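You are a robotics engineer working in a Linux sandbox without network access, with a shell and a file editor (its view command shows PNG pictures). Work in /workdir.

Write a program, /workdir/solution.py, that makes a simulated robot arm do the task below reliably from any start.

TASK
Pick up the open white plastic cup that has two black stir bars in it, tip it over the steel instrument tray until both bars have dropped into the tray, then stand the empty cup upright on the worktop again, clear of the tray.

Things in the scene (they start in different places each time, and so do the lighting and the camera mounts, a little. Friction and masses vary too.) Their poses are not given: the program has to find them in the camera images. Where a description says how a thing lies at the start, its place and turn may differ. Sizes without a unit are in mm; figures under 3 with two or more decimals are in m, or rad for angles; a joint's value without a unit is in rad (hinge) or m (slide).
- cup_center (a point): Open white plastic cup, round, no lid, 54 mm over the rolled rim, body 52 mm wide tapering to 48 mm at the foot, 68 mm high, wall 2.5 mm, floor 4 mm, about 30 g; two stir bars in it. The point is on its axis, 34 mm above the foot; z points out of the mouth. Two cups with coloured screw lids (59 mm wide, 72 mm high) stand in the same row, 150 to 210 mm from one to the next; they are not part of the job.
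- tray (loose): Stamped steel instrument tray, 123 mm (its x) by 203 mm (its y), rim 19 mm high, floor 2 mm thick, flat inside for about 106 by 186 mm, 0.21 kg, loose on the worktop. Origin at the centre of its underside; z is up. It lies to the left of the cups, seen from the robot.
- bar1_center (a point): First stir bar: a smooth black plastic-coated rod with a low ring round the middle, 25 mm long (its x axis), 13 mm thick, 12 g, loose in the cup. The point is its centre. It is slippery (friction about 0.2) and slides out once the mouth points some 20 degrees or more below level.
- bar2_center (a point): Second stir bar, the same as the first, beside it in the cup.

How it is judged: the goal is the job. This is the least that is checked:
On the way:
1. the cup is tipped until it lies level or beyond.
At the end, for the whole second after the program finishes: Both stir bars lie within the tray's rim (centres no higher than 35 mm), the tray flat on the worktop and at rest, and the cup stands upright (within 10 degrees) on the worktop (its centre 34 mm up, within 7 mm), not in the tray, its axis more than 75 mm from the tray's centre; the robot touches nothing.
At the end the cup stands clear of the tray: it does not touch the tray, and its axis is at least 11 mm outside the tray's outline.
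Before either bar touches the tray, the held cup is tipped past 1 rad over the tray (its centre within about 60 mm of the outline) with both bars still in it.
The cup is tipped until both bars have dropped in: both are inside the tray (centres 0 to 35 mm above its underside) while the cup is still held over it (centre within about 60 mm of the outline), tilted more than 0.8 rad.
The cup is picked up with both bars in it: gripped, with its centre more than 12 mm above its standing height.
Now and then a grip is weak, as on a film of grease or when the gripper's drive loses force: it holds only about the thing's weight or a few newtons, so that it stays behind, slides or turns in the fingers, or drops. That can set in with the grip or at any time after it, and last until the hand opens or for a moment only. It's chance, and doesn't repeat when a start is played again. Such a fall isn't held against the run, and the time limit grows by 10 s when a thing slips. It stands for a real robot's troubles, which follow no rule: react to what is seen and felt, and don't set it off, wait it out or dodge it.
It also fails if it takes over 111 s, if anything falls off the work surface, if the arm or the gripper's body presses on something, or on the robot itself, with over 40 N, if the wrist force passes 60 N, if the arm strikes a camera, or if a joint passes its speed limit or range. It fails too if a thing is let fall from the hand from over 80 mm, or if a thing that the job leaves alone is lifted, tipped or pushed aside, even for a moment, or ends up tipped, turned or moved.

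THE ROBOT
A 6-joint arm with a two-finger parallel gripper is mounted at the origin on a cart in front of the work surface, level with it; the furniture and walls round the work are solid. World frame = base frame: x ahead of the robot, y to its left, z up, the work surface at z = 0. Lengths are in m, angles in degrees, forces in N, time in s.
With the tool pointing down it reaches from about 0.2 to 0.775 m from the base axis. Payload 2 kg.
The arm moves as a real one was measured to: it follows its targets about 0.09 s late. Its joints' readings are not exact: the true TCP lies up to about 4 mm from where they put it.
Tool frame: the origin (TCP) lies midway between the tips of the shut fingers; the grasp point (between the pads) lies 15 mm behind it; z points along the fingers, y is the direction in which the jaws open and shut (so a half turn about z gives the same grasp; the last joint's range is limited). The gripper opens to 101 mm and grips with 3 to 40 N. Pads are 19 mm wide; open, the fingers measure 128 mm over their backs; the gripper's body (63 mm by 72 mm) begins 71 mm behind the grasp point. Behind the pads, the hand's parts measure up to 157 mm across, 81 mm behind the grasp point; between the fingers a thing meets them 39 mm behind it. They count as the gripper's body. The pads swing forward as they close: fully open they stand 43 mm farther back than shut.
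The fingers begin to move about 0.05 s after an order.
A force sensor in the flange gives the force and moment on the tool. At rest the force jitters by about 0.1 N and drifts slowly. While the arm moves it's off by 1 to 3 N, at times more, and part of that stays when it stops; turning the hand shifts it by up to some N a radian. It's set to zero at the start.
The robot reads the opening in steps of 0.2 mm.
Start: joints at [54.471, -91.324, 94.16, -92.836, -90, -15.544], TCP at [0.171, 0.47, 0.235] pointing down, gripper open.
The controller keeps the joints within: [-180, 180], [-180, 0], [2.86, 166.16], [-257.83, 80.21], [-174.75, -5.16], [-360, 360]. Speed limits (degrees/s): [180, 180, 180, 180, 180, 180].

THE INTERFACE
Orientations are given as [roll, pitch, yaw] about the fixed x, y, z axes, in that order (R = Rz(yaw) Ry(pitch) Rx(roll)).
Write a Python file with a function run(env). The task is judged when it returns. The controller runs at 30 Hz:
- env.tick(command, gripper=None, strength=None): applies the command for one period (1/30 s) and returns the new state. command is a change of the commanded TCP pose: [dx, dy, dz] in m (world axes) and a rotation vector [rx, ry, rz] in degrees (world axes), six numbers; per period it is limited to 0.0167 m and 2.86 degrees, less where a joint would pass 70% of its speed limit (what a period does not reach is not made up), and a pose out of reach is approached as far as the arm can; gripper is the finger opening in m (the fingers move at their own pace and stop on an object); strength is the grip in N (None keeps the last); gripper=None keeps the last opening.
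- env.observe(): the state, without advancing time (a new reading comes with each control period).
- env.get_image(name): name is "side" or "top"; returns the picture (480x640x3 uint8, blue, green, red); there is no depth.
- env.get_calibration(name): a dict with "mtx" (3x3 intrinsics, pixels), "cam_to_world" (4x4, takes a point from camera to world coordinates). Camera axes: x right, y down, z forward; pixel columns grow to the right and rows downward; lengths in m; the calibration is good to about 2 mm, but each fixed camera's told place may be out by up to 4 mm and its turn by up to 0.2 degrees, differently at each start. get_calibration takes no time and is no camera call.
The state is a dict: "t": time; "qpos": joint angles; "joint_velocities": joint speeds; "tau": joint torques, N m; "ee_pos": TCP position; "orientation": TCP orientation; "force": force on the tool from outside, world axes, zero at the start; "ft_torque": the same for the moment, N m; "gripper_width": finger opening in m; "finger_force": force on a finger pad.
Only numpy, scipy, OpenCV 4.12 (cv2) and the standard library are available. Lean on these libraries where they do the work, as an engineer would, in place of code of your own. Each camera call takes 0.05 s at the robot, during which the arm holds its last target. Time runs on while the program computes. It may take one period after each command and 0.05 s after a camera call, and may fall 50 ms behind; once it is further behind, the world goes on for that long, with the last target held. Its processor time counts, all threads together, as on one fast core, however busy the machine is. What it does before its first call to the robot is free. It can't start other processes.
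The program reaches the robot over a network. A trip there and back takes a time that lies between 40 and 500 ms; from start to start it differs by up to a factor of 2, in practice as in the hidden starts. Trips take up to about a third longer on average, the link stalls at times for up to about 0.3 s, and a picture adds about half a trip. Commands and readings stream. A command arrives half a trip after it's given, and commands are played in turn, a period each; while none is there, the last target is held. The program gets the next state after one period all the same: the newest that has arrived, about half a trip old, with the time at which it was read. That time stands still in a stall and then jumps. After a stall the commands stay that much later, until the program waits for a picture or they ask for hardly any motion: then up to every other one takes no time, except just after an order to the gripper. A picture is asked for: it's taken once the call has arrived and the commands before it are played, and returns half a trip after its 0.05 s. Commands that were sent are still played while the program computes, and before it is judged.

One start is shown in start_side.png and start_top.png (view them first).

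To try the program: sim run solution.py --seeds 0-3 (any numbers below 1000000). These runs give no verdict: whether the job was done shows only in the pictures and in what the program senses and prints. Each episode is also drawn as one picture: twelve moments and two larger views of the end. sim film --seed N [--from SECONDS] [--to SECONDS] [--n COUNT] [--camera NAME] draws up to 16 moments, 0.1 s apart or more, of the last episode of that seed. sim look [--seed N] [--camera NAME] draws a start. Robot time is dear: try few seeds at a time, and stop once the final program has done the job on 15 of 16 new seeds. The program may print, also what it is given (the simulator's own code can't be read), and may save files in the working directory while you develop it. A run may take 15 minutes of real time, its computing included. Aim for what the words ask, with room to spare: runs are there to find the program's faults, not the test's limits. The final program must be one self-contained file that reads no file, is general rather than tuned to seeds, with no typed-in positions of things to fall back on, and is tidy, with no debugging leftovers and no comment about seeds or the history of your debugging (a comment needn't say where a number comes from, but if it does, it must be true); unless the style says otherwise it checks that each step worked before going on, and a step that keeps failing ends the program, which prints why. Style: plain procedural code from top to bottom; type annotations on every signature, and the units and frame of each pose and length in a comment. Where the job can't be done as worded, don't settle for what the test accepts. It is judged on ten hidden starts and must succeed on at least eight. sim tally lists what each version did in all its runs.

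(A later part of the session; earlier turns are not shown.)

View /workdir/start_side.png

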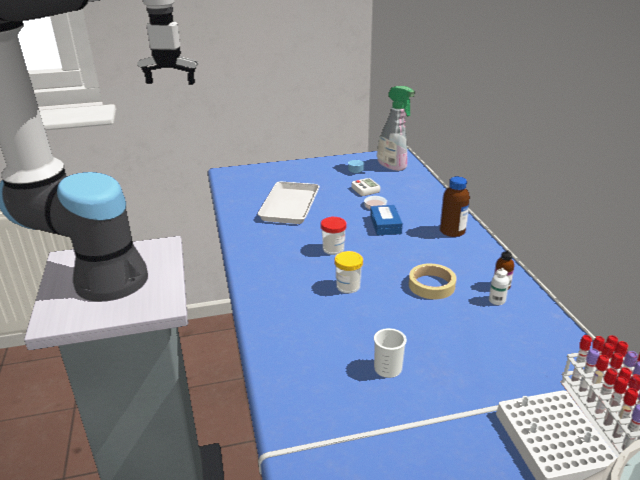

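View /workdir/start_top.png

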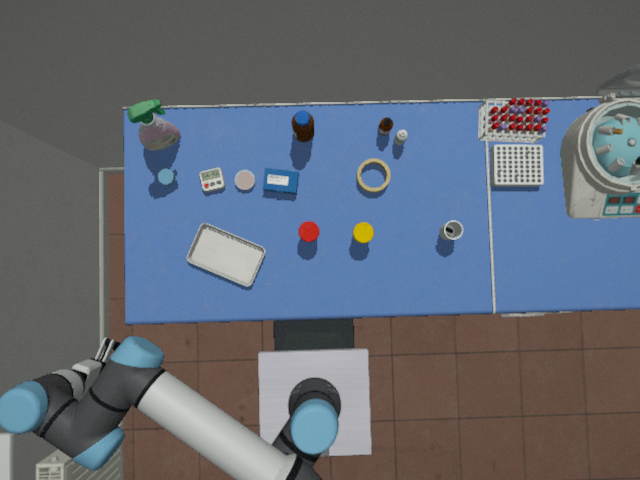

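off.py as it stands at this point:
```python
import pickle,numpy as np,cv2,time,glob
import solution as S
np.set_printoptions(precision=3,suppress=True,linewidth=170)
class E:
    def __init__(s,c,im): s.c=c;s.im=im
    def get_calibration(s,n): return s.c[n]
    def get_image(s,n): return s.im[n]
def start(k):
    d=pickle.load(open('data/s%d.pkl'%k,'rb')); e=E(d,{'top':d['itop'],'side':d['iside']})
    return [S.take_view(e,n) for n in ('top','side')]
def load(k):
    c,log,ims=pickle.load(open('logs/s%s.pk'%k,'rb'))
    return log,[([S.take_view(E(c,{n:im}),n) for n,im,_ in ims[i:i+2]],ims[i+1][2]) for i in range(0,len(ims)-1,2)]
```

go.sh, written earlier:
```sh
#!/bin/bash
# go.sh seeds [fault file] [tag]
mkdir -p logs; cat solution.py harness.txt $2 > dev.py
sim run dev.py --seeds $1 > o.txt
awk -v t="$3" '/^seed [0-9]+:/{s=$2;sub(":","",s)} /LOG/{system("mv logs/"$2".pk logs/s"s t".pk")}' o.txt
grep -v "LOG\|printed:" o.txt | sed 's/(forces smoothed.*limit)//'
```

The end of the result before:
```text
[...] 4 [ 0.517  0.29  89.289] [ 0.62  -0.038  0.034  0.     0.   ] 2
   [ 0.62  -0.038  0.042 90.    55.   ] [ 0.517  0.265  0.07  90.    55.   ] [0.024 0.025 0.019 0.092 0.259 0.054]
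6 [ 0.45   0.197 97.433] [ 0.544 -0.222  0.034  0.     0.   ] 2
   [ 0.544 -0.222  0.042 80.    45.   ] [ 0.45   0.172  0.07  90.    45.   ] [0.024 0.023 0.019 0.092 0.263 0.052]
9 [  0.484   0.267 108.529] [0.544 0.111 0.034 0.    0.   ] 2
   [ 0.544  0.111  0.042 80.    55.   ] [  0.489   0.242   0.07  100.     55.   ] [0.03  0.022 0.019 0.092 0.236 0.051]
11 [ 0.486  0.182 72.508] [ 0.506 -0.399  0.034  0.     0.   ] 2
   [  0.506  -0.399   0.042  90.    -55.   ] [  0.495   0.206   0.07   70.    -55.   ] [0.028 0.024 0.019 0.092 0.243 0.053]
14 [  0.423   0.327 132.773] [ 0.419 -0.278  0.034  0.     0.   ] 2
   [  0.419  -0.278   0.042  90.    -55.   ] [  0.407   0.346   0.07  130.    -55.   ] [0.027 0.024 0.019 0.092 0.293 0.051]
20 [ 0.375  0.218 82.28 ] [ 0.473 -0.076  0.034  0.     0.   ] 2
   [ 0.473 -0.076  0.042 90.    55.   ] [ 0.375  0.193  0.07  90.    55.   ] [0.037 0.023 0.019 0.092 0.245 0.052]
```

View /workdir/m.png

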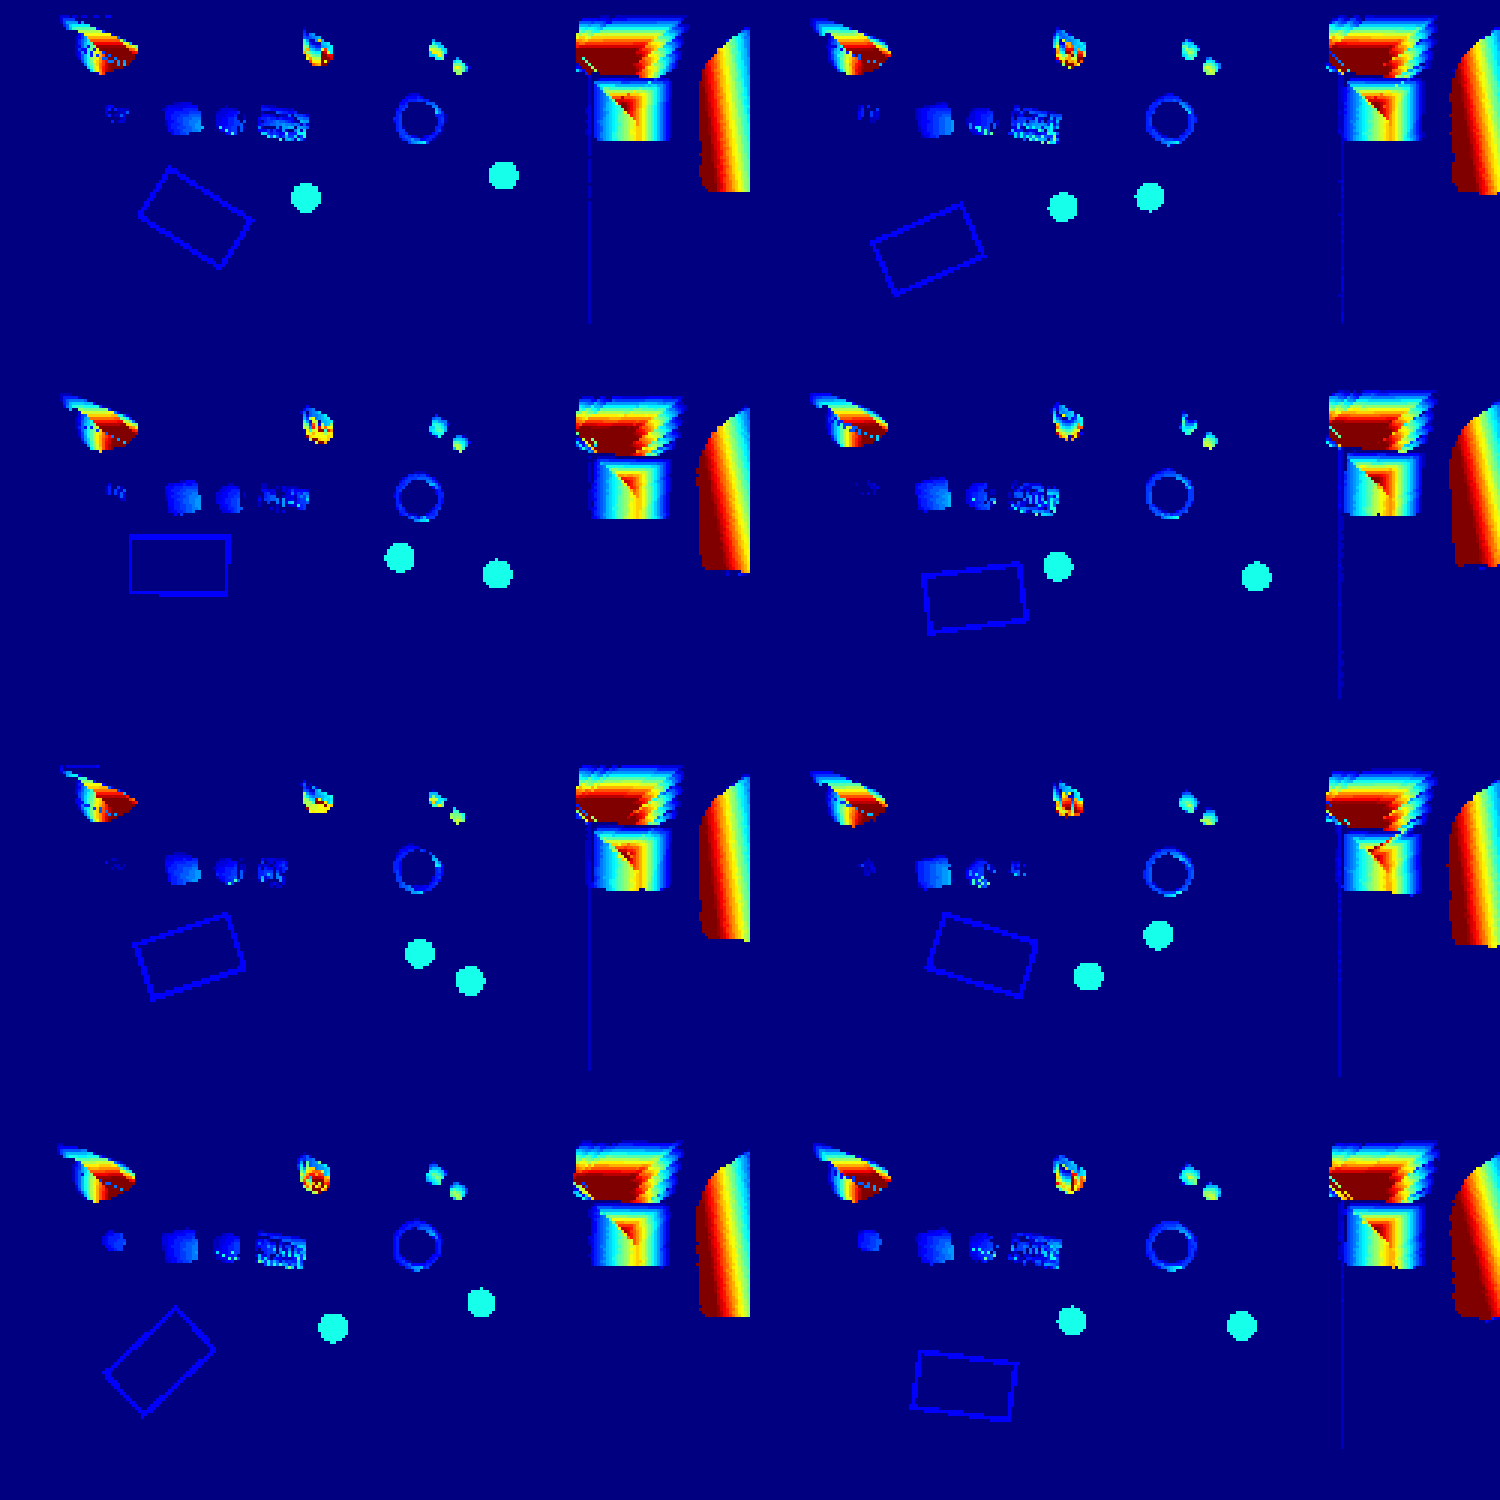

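```bash
cd /workdir; time ./go.sh 3-4
cat > show.py <<'E'
from off import *
import sys
rows=[]
for k in sys.argv[1:]:
    log,L=load(k);r=[[],[]]
    for vs,st in L[1:9]:
        p=S.hand_pose(st)[:3]
        if p[2]>.2: p=np.r_[S.find_tray(L[0][0][0])[:2],0]
        for j,v in enumerate(vs):
            u=S.project(v,p);r[j].append(cv2.resize(cv2.getRectSubPix(v['image'],(90,90),tuple(np.round(u)+.5)),None,fx=3,fy=3,interpolation=cv2.INTER_CUBIC))
    rows+=[np.hstack(x) for x in r]
w=max(r.shape[1] for r in rows)
cv2.imwrite('m.png',np.vstack([np.pad(r,((0,0),(0,w-r.shape[1]),(0,0))) for r in rows]))
E
cat > sig.py <<'E'
import pickle,sys,numpy as np
np.set_printoptions(precision=3,suppress=True,linewidth=170)
c,log,ims=pickle.load(open('logs/s%s.pk'%sys.argv[1],'rb'))
a,b,n=[float(x) for x in sys.argv[2:5]]
for st,g,f in log[::int(n)]:
    if a<=st['t']<=b: print('%.2f'%st['t'],st['ee_pos'],st['orientation'][1:].round(0),'w %.4f ff %.1f'%(st['gripper_width'],st['finger_force']),g,f,st['force'].round(1),st['ft_torque'])
E
python3 show.py 3 4; python3 sig.py 4 4 40 12
```

View /workdir/m.png

```text
seed 3: ran (45.82 s, 0.38 s of it while the program computed)
  peaks : {'wrist_N': 2.06, 'joint_speed': 0.36}
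    [  0.398   0.291 113.577] [ 4.69e-01 -4.41e-01  4.20e-02  9.00e+01 -5.50e+01] [ 3.90e-01  3.14e-01  7.00e-02  1.10e+02 -5.50e+01] [0.034 0.024 0.019 0.092]
seed 4: ran (45.1 s, 0.31 s of it while the program computed)
  peaks : {'wrist_N': 3.5, 'joint_speed': 0.41}
    [ 0.516  0.29  88.238] [ 6.2e-01 -3.8e-02  4.2e-02  9.0e+01  5.5e+01] [5.16e-01 2.65e-01 7.00e-02 9.00e+01 5.50e+01] [0.024 0.025 0.019 0.092]
seed 3 drawn, picture: /workdir/pics/film_13_3.png
seed 4 drawn, picture: /workdir/pics/film_13_4.png
2 run
4.53 [0.54  0.07  0.187] [-45.  86.] w 0.0841 ff 0.0 0.084 25.0 [ 0.   0.9 -3.3] [-1.047  0.235  0.145]
4.94 [ 0.612 -0.01   0.167] [-54.  90.] w 0.0841 ff 0.0 0.084 25.0 [ 1.5 -2.6 -3.8] [-1.512 -0.043 -0.127]
5.33 [ 0.62  -0.019  0.092] [-55.  90.] w 0.0841 ff 0.0 0.084 25.0 [ 1.8 -1.9 -5.5] [-1.686  0.012 -0.045]
5.74 [ 0.62  -0.02   0.089] [-55.  90.] w 0.0841 ff 0.0 0.084 25.0 [ 1.6 -1.4 -4.3] [-1.528 -0.003 -0.041]
6.08 [ 0.621 -0.02   0.089] [-55.  90.] w 0.0841 ff 0.0 0.084 25.0 [ 1.6 -1.5 -4. ] [-1.5   -0.001 -0.04 ]
6.54 [ 0.621 -0.02   0.058] [-55.  90.] w 0.0841 ff 0.0 0.084 25.0 [ 2.  -1.5 -4.3] [-1.541  0.01  -0.038]
6.95 [ 0.621 -0.02   0.03 ] [-55.  90.] w 0.0841 ff 0.0 0.084 25.0 [ 1.8 -1.5 -4.3] [-1.586 -0.002 -0.041]
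7.35 [ 0.621 -0.02   0.029] [-55.  90.] w 0.0841 ff 0.0 0.0 25.0 [ 1.5 -1.7 -4.2] [-1.545 -0.006 -0.043]
7.74 [ 0.621 -0.02   0.029] [-55.  90.] w 0.0578 ff 0.0 0.0 25.0 [ 1.7 -1.6 -4.6] [-1.563 -0.01  -0.047]
8.09 [ 0.621 -0.02   0.029] [-55.  90.] w 0.0491 ff 24.0 0.0 25.0 [ 1.9 -2.5 -2. ] [-1.101  0.021 -0.055]
8.50 [ 0.621 -0.02   0.029] [-55.  90.] w 0.0491 ff 24.0 0.0 25.0 [ 1.8 -2.6 -1.9] [-1.102  0.021 -0.063]
8.89 [ 0.621 -0.02   0.029] [-55.  90.] w 0.0489 ff 24.5 0.0 25.0 [ 1.5 -1.5 -5.1] [-1.732 -0.005 -0.044]
9.34 [ 0.62  -0.02   0.057] [-55.  90.] w 0.0489 ff 24.5 0.0 25.0 [ 1.6 -1.8 -4.8] [-1.714 -0.    -0.04 ]
11.40 [ 0.62  -0.019  0.079] [-55.  90.] w 0.0489 ff 24.5 0.0 25.0 [ 1.7 -1.7 -5.4] [-1.695 -0.001 -0.046]
11.82 [ 0.62  -0.019  0.079] [-55.  90.] w 0.0489 ff 24.5 0.0 25.0 [ 1.7 -1.8 -5.4] [-1.693  0.006 -0.05 ]
12.12 [ 0.616 -0.017  0.079] [-55.  90.] w 0.0489 ff 24.5 0.0 25.0 [ 2.5 -2.  -5.2] [-1.723 -0.066 -0.138]
12.57 [0.561 0.026 0.079] [-55.  90.] w 0.0489 ff 24.5 0.0 25.0 [ 0.5 -2.3 -5. ] [-1.733  0.076  0.051]
13.00 [0.551 0.111 0.079] [-55.  90.] w 0.0489 ff 24.5 0.0 25.0 [ 2.  -1.3 -4.6] [-1.687  0.006 -0.042]
13.41 [0.543 0.192 0.079] [-55.  90.] w 0.0489 ff 24.5 0.0 25.0 [ 1.5 -1.1 -5.2] [-1.686 -0.003 -0.056]
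13.78 [0.523 0.263 0.078] [-55.  90.] w 0.0489 ff 24.5 0.0 25.0 [ 0.5 -0.6 -4.4] [-1.522  0.061  0.037]
14.12 [0.516 0.283 0.058] [-55.  90.] w 0.0489 ff 24.5 0.0 25.0 [ 1.6 -1.4 -5.7] [-1.777  0.018 -0.035]
16.31 [0.516 0.283 0.057] [-55.  90.] w 0.0489 ff 24.5 0.0 25.0 [ 1.5 -1.5 -4.9] [-1.685  0.006 -0.04 ]
16.71 [0.516 0.282 0.057] [-54.  90.] w 0.0489 ff 24.5 0.0 25.0 [ 1.8 -2.1 -5.1] [-1.736 -0.007 -0.043]
17.02 [0.516 0.28  0.057] [-44.  90.] w 0.0489 ff 24.6 0.0 25.0 [ 2.5 -2.  -4. ] [-1.415 -0.01  -0.039]
17.49 [0.516 0.272 0.055] [-20.  90.] w 0.0489 ff 24.7 0.0 25.0 [ 2.1 -1.5 -2.1] [-0.713 -0.043 -0.021]
17.89 [0.516 0.265 0.05 ] [-1. 90.] w 0.0489 ff 24.7 0.0 25.0 [ 1.4 -0.2 -0.4] [-0.04  -0.049  0.003]
18.32 [0.516 0.257 0.041] [20. 90.] w 0.0489 ff 24.7 0.0 25.0 [ 1.2 -0.3  0.5] [ 0.638 -0.056  0.026]
20.35 [0.516 0.253 0.036] [30. 90.] w 0.0489 ff 24.7 0.0 25.0 [1.1 0.9 1.4] [ 0.954 -0.05   0.038]
20.78 [0.516 0.253 0.036] [30. 90.] w 0.0489 ff 24.7 0.0 25.0 [1.3 0.9 1.4] [ 0.962 -0.049  0.03 ]
21.18 [0.516 0.253 0.037] [32. 90.] w 0.0489 ff 24.7 0.0 25.0 [1.2 1.2 1.8] [ 0.956 -0.046  0.036]
21.59 [0.516 0.251 0.04 ] [39. 90.] w 0.0489 ff 24.7 0.0 25.0 [1.1 1.8 2.1] [ 1.182 -0.052  0.054]
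21.98 [0.516 0.248 0.045] [47. 90.] w 0.0489 ff 24.8 0.0 25.0 [1.4 2.6 2.2] [ 1.377 -0.046  0.064]
22.41 [0.516 0.247 0.049] [54. 90.] w 0.0489 ff 25.0 0.0 25.0 [1.6 3.3 2. ] [ 1.439 -0.035  0.064]
22.75 [0.516 0.245 0.053] [61. 90.] w 0.0489 ff 25.0 0.0 25.0 [0.9 3.7 1.9] [ 1.583 -0.029  0.064]
23.16 [0.516 0.244 0.056] [67. 90.] w 0.0489 ff 25.0 0.0 25.0 [1.  4.  1.6] [ 1.671 -0.029  0.066]
23.60 [0.516 0.244 0.056] [67. 90.] w 0.0489 ff 25.0 0.0 25.0 [1.3 3.8 2. ] [ 1.646 -0.029  0.065]
25.64 [0.516 0.244 0.056] [67. 90.] w 0.0489 ff 25.0 0.0 25.0 [1.3 4.  1.9] [ 1.649 -0.029  0.064]
25.98 [0.516 0.244 0.056] [67. 90.] w 0.0489 ff 25.0 0.0 25.0 [1.1 3.8 2. ] [ 1.645 -0.032  0.057]
26.44 [0.516 0.245 0.053] [62. 90.] w 0.0489 ff 25.0 0.0 25.0 [1.1 3.8 1.1] [ 1.722 -0.031  0.058]
26.85 [0.516 0.251 0.04 ] [39. 90.] w 0.0489 ff 25.0 0.0 25.0 [1.4 1.9 1.7] [ 1.146 -0.05   0.043]
27.25 [0.516 0.259 0.043] [15. 90.] w 0.0489 ff 25.0 0.0 25.0 [ 1.6 -0.1  1.1] [ 0.471 -0.041  0.024]
27.64 [0.516 0.268 0.052] [-8. 90.] w 0.0489 ff 25.0 0.0 25.0 [ 0.6 -2.1 -0.9] [-0.287 -0.032  0.006]
28.05 [0.516 0.276 0.057] [-32.  90.] w 0.0489 ff 25.0 0.0 25.0 [ 1.3 -1.8 -3.6] [-1.049 -0.014 -0.032]
28.45 [0.516 0.282 0.057] [-53.  90.] w 0.0489 ff 25.0 0.0 25.0 [ 1.8 -1.6 -5.1] [-1.658  0.006 -0.041]
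30.54 [0.516 0.283 0.057] [-55.  90.] w 0.0489 ff 25.0 0.0 25.0 [ 1.2 -1.6 -4.7] [-1.629  0.011 -0.034]
30.91 [0.516 0.283 0.057] [-55.  90.] w 0.0489 ff 25.0 0.0 25.0 [ 1.3 -1.4 -5.1] [-1.64   0.005 -0.046]
31.32 [0.524 0.26  0.078] [-55.  90.] w 0.0489 ff 25.0 0.0 25.0 [ 1.1 -1.4 -3.8] [-1.493  0.021 -0.008]
31.73 [0.545 0.181 0.079] [-55.  90.] w 0.0489 ff 25.0 0.0 25.0 [ 0.5 -1.3 -4.9] [-1.623 -0.002 -0.05 ]
32.12 [0.552 0.103 0.079] [-55.  90.] w 0.0489 ff 25.0 0.0 25.0 [ 1.2 -1.6 -5.5] [-1.617  0.007 -0.028]
32.53 [0.562 0.023 0.079] [-55.  90.] w 0.0489 ff 25.0 0.0 25.0 [-0.2 -2.1 -5.2] [-1.658  0.071  0.045]
32.93 [ 0.614 -0.016  0.079] [-55.  90.] w 0.0489 ff 25.0 0.0 25.0 [ 1.4 -2.7 -5.4] [-1.658 -0.043 -0.124]
33.30 [ 0.62  -0.02   0.079] [-55.  90.] w 0.0489 ff 25.0 0.0 25.0 [ 1.2 -1.6 -4.5] [-1.621  0.015 -0.041]
33.75 [ 0.62  -0.02   0.079] [-55.  90.] w 0.0489 ff 25.0 0.0 25.0 [ 1.  -1.5 -4.6] [-1.612  0.011 -0.037]
34.12 [ 0.62  -0.02   0.072] [-55.  90.] w 0.0489 ff 25.0 0.0 25.0 [ 1.6 -1.4 -4.5] [-1.595  0.002 -0.033]
34.55 [ 0.621 -0.02   0.06 ] [-55.  90.] w 0.0489 ff 25.0 0.0 25.0 [ 1.3 -1.8 -4.4] [-1.625  0.006 -0.041]
34.95 [ 0.621 -0.02   0.044] [-55.  90.] w 0.0489 ff 25.0 0.0 25.0 [ 1.5 -1.5 -4.5] [-1.617  0.005 -0.039]
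35.33 [ 0.621 -0.02   0.031] [-55.  90.] w 0.0489 ff 25.0 0.0 25.0 [ 1.5 -2.  -5.2] [-1.643 -0.001 -0.047]
35.65 [ 0.621 -0.02   0.03 ] [-55.  90.] w 0.0489 ff 25.0 0.084 25.0 [ 1.5 -1.7 -4.8] [-1.63   0.011 -0.039]
36.09 [ 0.621 -0.02   0.031] [-55.  90.] w 0.0635 ff 0.0 0.084 25.0 [ 1.3 -1.6 -4.4] [-1.545  0.004 -0.035]
36.55 [ 0.621 -0.02   0.031] [-55.  90.] w 0.0841 ff 0.0 0.084 25.0 [ 1.5 -1.5 -4.6] [-1.54   0.01  -0.039]
36.85 [ 0.621 -0.02   0.031] [-55.  90.] w 0.0841 ff 0.0 0.084 25.0 [ 1.4 -1.6 -4.9] [-1.541  0.013 -0.035]
37.27 [ 0.621 -0.02   0.031] [-55.  90.] w 0.0841 ff 0.0 0.084 25.0 [ 1.1 -1.5 -4.7] [-1.582  0.009 -0.043]
37.73 [ 0.621 -0.02   0.057] [-55.  90.] w 0.0841 ff 0.0 0.084 25.0 [ 1.6 -1.3 -4.7] [-1.523 -0.    -0.04 ]
38.15 [ 0.621 -0.02   0.086] [-55.  90.] w 0.0841 ff 0.0 0.084 25.0 [ 1.2 -1.8 -4.1] [-1.497  0.005 -0.038]
38.52 [ 0.62  -0.02   0.089] [-55.  90.] w 0.0841 ff 0.0 0.084 25.0 [ 1.5 -1.9 -4.5] [-1.557  0.003 -0.046]
38.94 [ 0.62  -0.019  0.091] [-55.  90.] w 0.0841 ff 0.0 0.084 25.0 [ 1.1 -2.5 -6.2] [-1.687  0.012 -0.038]
39.35 [ 0.612 -0.01   0.167] [-54.  90.] w 0.0841 ff 0.0 0.084 25.0 [ 2.4 -2.7 -3.5] [-1.514 -0.061 -0.148]
39.69 [0.553 0.055 0.186] [-47.  87.] w 0.0841 ff 0.0 0.084 25.0 [ 1.4 -1.4 -2.6] [-1.25   0.125  0.026]

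real	1m9.187s
user	0m0.039s
sys	0m0.021s
```

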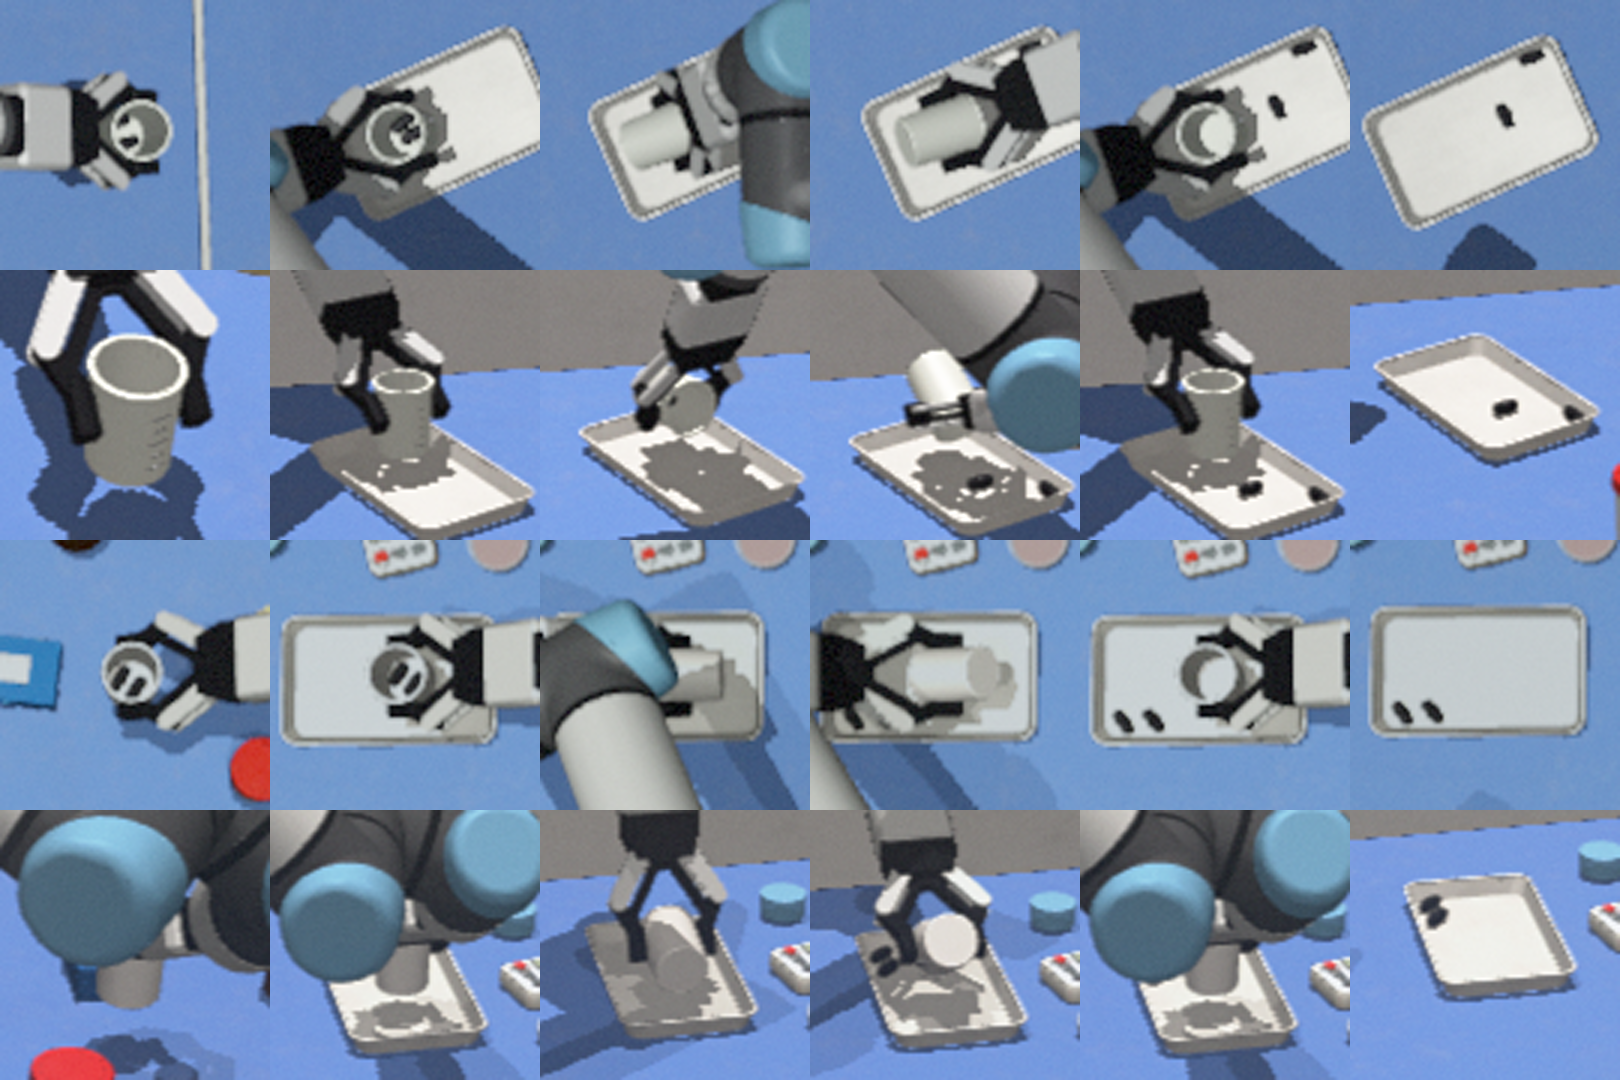

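```bash
cd /workdir; cat > grip.py <<'E'
import pickle,sys,numpy as np
for k in sys.argv[1:]:
    c,log,ims=pickle.load(open('logs/s%s.pk'%k,'rb'));o=[];last=None
    for st,g,f in log:
        if g is not None and g<0.01 and st['gripper_width']<0.056:
            x=(st['gripper_width']*1000,st['finger_force'])
            if last is None or abs(x[0]-last[0])>(.3 if x[0]>44 else 15) or abs(x[1]-last[1])>2: o.append('%.1fs:%.1f/%.1f'%(st['t'],*x));last=x
    print(k,' '.join(o))
E
./go.sh 5-10; python3 grip.py 3 4 5 6 7 8 9 10; python3 show.py 5 6 7; cp m.png m1.png; python3 show.py 8 9 10
```

View /workdir/m1.png

View /workdir/m.png

```text
seed 5: ran (47.53 s, 0.43 s of it while the program computed)
  peaks : {'wrist_N': 4.18, 'joint_speed': 0.45}
    [ 0.489  0.205 63.588] [ 5.59e-01 -7.00e-02  4.20e-02  9.00e+01  5.50e+01] [ 0.476  0.183  0.07  60.    55.   ] [0.032 0.024 0.032 0.152]
seed 6: stopped at 1.90 s: the program stopped with an error, or used up its computing time (1.9 s, 0.21 s of it while the program computed)
  peaks : {'wrist_N': 0.02, 'joint_speed': 0.0}
    Traceback (most recent call last):
      File "/workdir/dev.py", line 366, in run
        try: _run(e)
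             ~~~~^^^
      File "/workdir/dev.py", line 320, in run
        obstacles = map_obstacles(views, tray, cup)
      File "/workdir/dev.py", line 154, in map_obstacles
        heights[np.linalg.norm(ground - cup[:2], axis=-1) < CUP_RIM_RADIUS + 0.02] = 0
                                        ~~~^^^^
    TypeError: 'NoneType' object is not subscriptable
seed 7: ran (45.22 s, 0.41 s of it while the program computed)
  peaks : {'wrist_N': 4.16, 'joint_speed': 0.55}
    [ 0.49   0.222 46.455] [ 5.86e-01 -3.10e-01  4.20e-02  9.00e+01  5.50e+01] [ 0.478  0.201  0.07  60.    55.   ] [0.037 0.022 0.028 0.152]
seed 8: ran (41.09 s, 0.33 s of it while the program computed)
  peaks : {'wrist_N': 36.79, 'joint_speed': 0.56}
    [ 0.491  0.222 82.286] [ 4.43e-01 -1.43e-01  4.20e-02  8.00e+01  5.50e+01] [4.87e-01 1.97e-01 7.00e-02 8.00e+01 5.50e+01] [0.029 0.025 0.019 0.092]
    off [0.0005067  0.00021252 0.0012951  0.07419982 0.0594715 ]
seed 9: ran (42.08 s, 0.39 s of it while the program computed)
  peaks : {'wrist_N': 7.89, 'joint_speed': 0.39}
    [  0.484   0.267 108.529] [5.43e-01 1.11e-01 4.20e-02 8.00e+01 5.50e+01] [4.89e-01 2.42e-01 7.00e-02 1.00e+02 5.50e+01] [0.031 0.022 0.019 0.092]
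seed 10: ran (44.68 s, 0.32 s of it while the program computed)
  peaks : {'wrist_N': 2.75, 'joint_speed': 0.52}
    [ 0.434  0.176 84.302] [ 5.24e-01 -1.99e-01  4.20e-02  1.10e+02 -5.50e+01] [ 4.39e-01  2.01e-01  7.00e-02  8.00e+01 -5.50e+01] [0.025 0.025 0.019 0.092]
seed 5 drawn, picture: /workdir/pics/film_19_5.png
seed 7 drawn, picture: /workdir/pics/film_19_7.png
seed 8 drawn, picture: /workdir/pics/film_19_8.png
seed 9 drawn, picture: /workdir/pics/film_19_9.png
seed 10 drawn, picture: /workdir/pics/film_19_10.png
6 run
3 7.9s:53.7/0.0 7.9s:49.6/12.9 8.0s:49.2/24.5
4 7.8s:53.7/0.3 7.8s:49.4/8.1 7.8s:49.1/24.1
5 7.9s:55.6/0.0 7.9s:51.5/0.0 8.0s:49.1/24.7
6 
7 7.5s:53.7/0.2 7.6s:50.6/23.5
8 7.0s:55.6/0.0 7.1s:50.5/22.4 7.3s:48.6/14.3 7.3s:48.9/5.9 7.3s:49.2/2.2 7.5s:49.6/1.2 8.3s:49.9/1.3 8.4s:49.1/31.2 31.3s:49.1/27.6 31.3s:49.1/25.5 31.4s:49.1/22.2 31.4s:49.1/19.9
9 7.3s:53.7/0.4 7.3s:50.8/22.6 8.4s:50.6/24.8
10 7.8s:55.6/0.0 7.8s:51.5/6.2 7.8s:50.8/24.3
Traceback (most recent call last):
  File "/workdir/show.py", line 11, in <module>
    rows+=[np.hstack(x) for x in r]
           ~~~~~~~~~^^^
ValueError: need at least one array to concatenate
```

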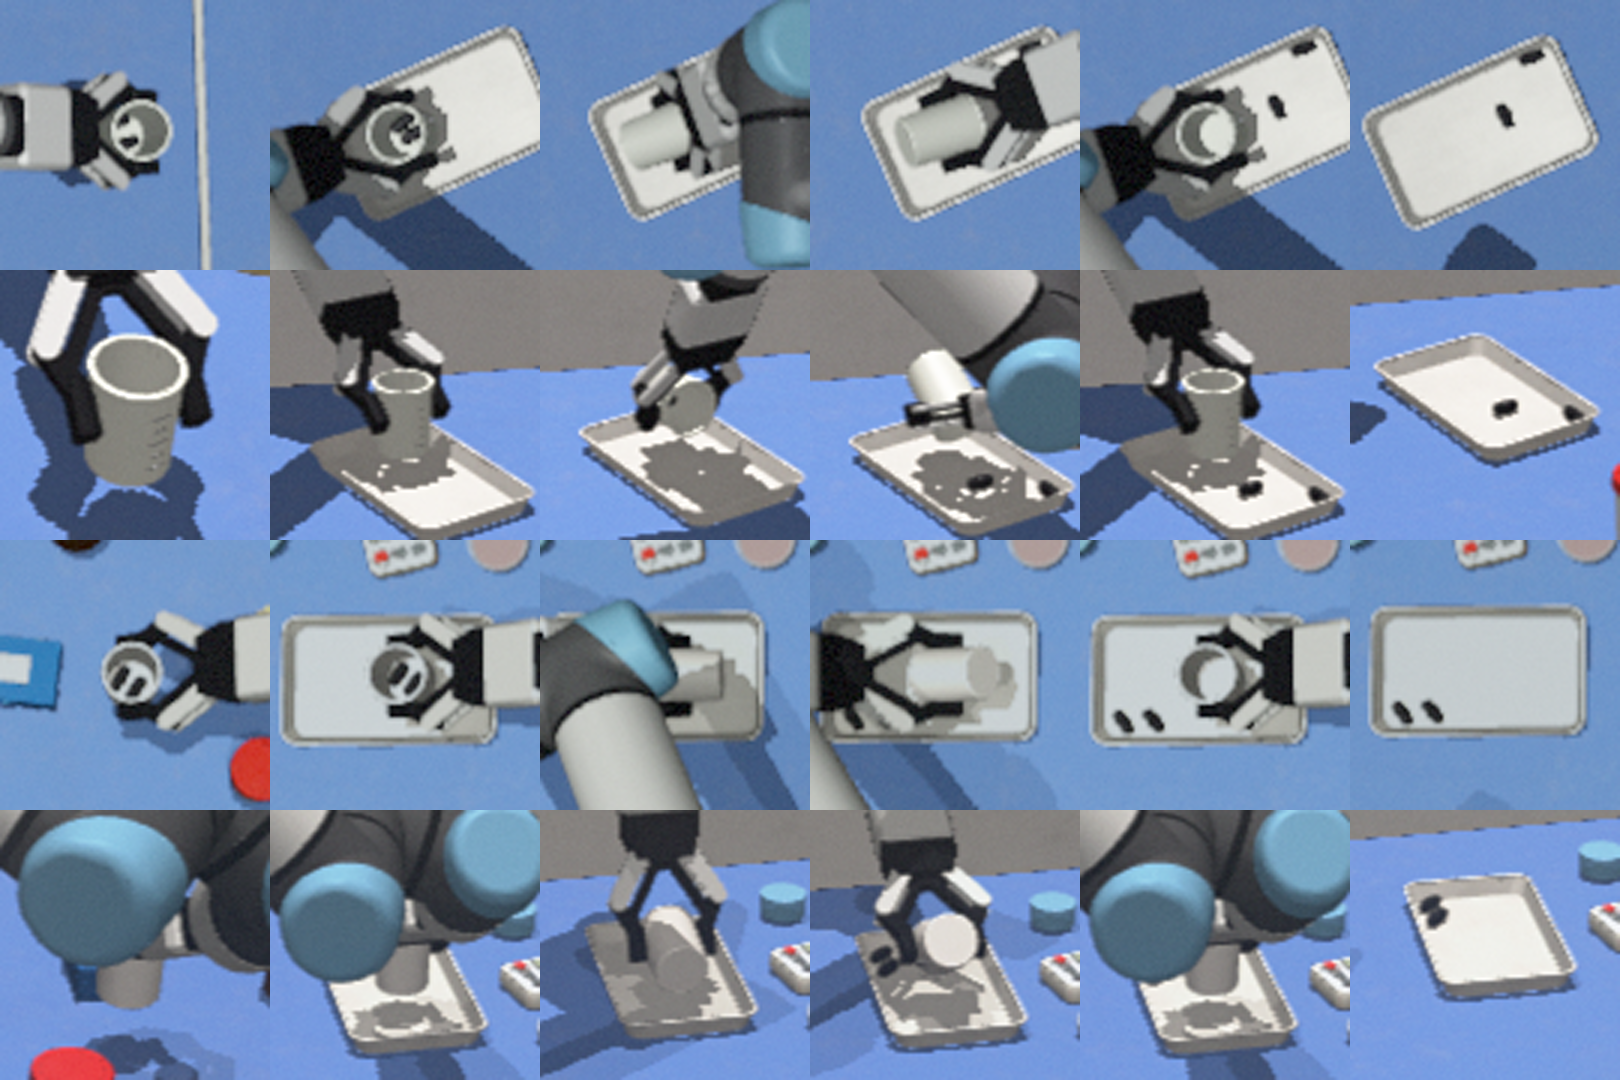

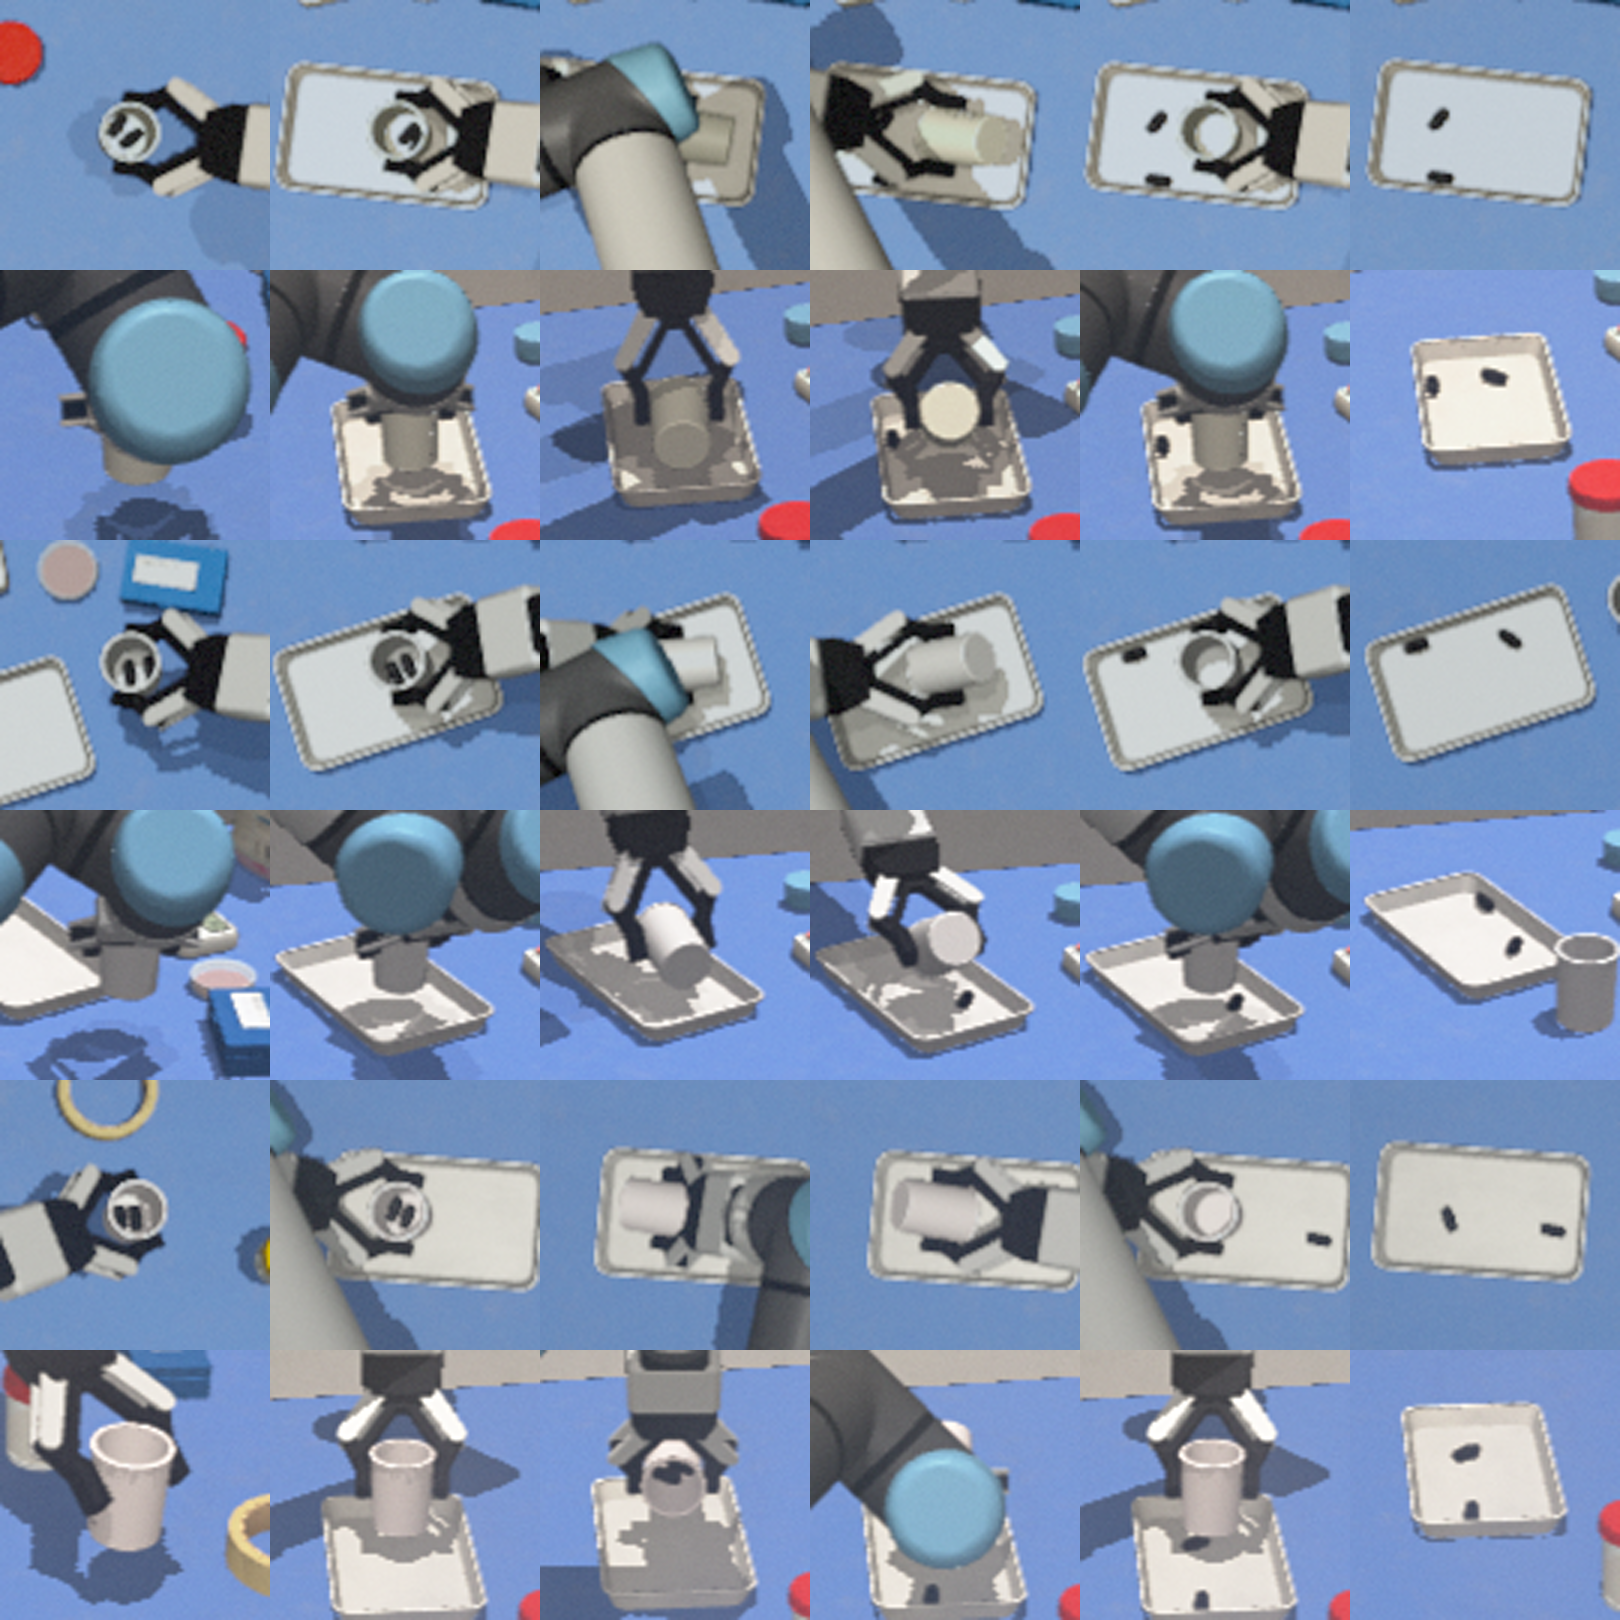

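```bash
cd /workdir; cp solution.py base.py; cat > collect.txt <<'E'
def _run(env):
    home = hand_pose(env.observe())
    look = lambda: [take_view(env, name) for name in ("top", "side")]
    views = look()
    tray, cup = find_tray(views[0]), find_cup(views[0])
    obstacles = map_obstacles(views, tray, cup)
    gap, grasp = plan_grasps(obstacles, cup)[0]
    gap2, pour = plan_pour(obstacles, tray, grasp, DROP)
    gap3, carry = plan_carry(obstacles, grasp, pour[0], grasp[4])
    sg=np.sign(grasp[4])
    pause(env, 0.04, OPENING, 15)
    for i,d in enumerate((TURN,0)):
        g=grasp-[0,0,0,0,sg*d]
        move(env, [g+.12*UP, g + 0.06 * UP]); move(env, [g], 0.1); pause(env, 1.2, 0.0)
        move(env, carry[:1], 0.1); look()
        move(env, carry[1:]+pour[:1], .2); look()
        if d:
            move(env,carry[::-1]+[g+.04*UP],.2); move(env,[g+.002*UP],.06); pause(env,1,OPENING); move(env,[g+.06*UP])
    move(env, pour[1:], 0.2, 40)
    pause(env,1.2,OPENING)
    p=pour[-1]; move(env,[p+.1*UP,home]); look()
E
run(){ (cat collect.txt; echo "DROP,TURN=$2,$3") > c.txt; ./go.sh $1 c.txt c; }
run 3 50 30; run 9 80 55; run 14 122 75; run 20 100 40; python3 grip.py 3c 9c 14c 20c; python3 show.py 3c 9c 14c 20c
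```

View /workdir/m.png

```text
seed 3: ran (46.53 s, 0.39 s of it while the program computed)
  peaks : {'wrist_N': 2.22, 'joint_speed': 0.47}
seed 3 drawn, picture: /workdir/pics/film_20_3.png
1 run
seed 9: ran (43.55 s, 0.38 s of it while the program computed)
  peaks : {'wrist_N': 5.74, 'joint_speed': 0.33}
seed 9 drawn, picture: /workdir/pics/film_21_9.png
1 run
seed 14: ran (50.1 s, 0.42 s of it while the program computed)
  peaks : {'wrist_N': 2.97, 'joint_speed': 0.6}
seed 14 drawn, picture: /workdir/pics/film_22_14.png
1 run
seed 20: ran (42.43 s, 0.38 s of it while the program computed)
  peaks : {'wrist_N': 5.75, 'joint_speed': 0.35}
seed 20 drawn, picture: /workdir/pics/film_23_20.png
1 run
3c 7.8s:52.6/0.0 7.8s:49.6/14.6 11.5s:49.7/8.1 11.6s:49.4/17.0 29.4s:53.7/0.0 29.4s:49.6/10.6 29.5s:49.4/14.9 29.7s:49.7/6.1 29.7s:49.9/2.8 30.6s:49.4/19.8
9c 7.1s:53.7/0.4 7.2s:51.4/13.5 26.1s:54.7/0.4 26.2s:50.9/17.5 26.2s:50.9/15.1
14c 7.4s:54.7/0.0 7.5s:50.5/0.4 7.5s:49.6/14.2 30.9s:54.7/0.0 30.9s:53.7/0.0 30.9s:51.5/0.0 30.9s:49.2/15.0
20c 7.0s:55.6/0.0 7.0s:51.5/0.3 7.1s:49.6/12.7 8.1s:49.4/15.0 25.2s:54.7/0.0 25.3s:52.6/0.0 25.3s:51.5/0.4 25.3s:48.9/16.9
```

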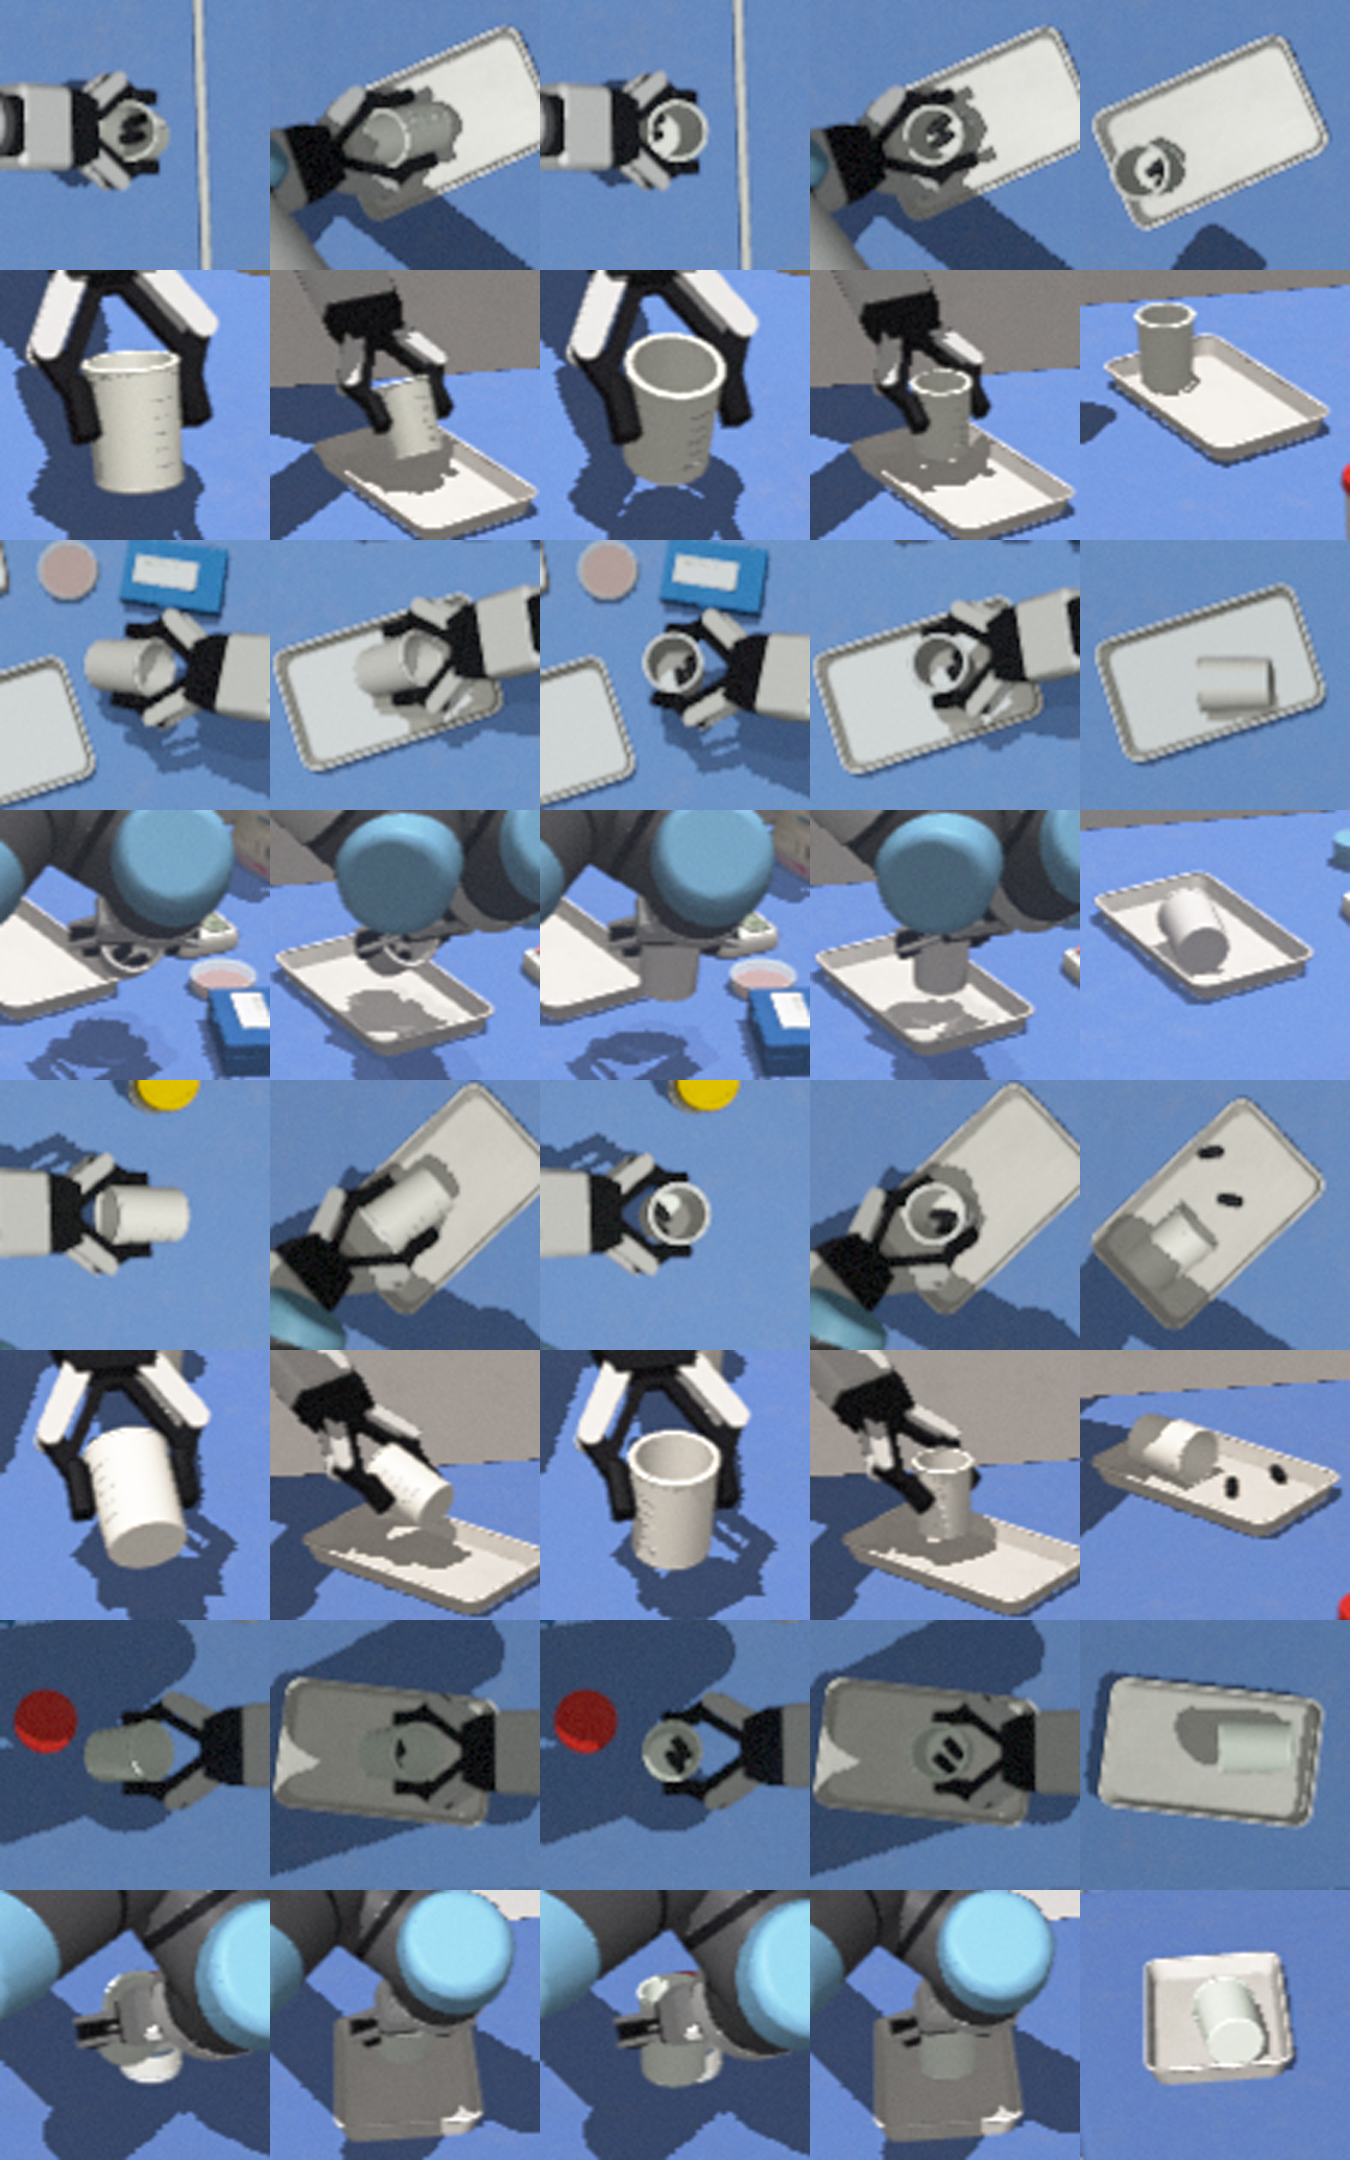

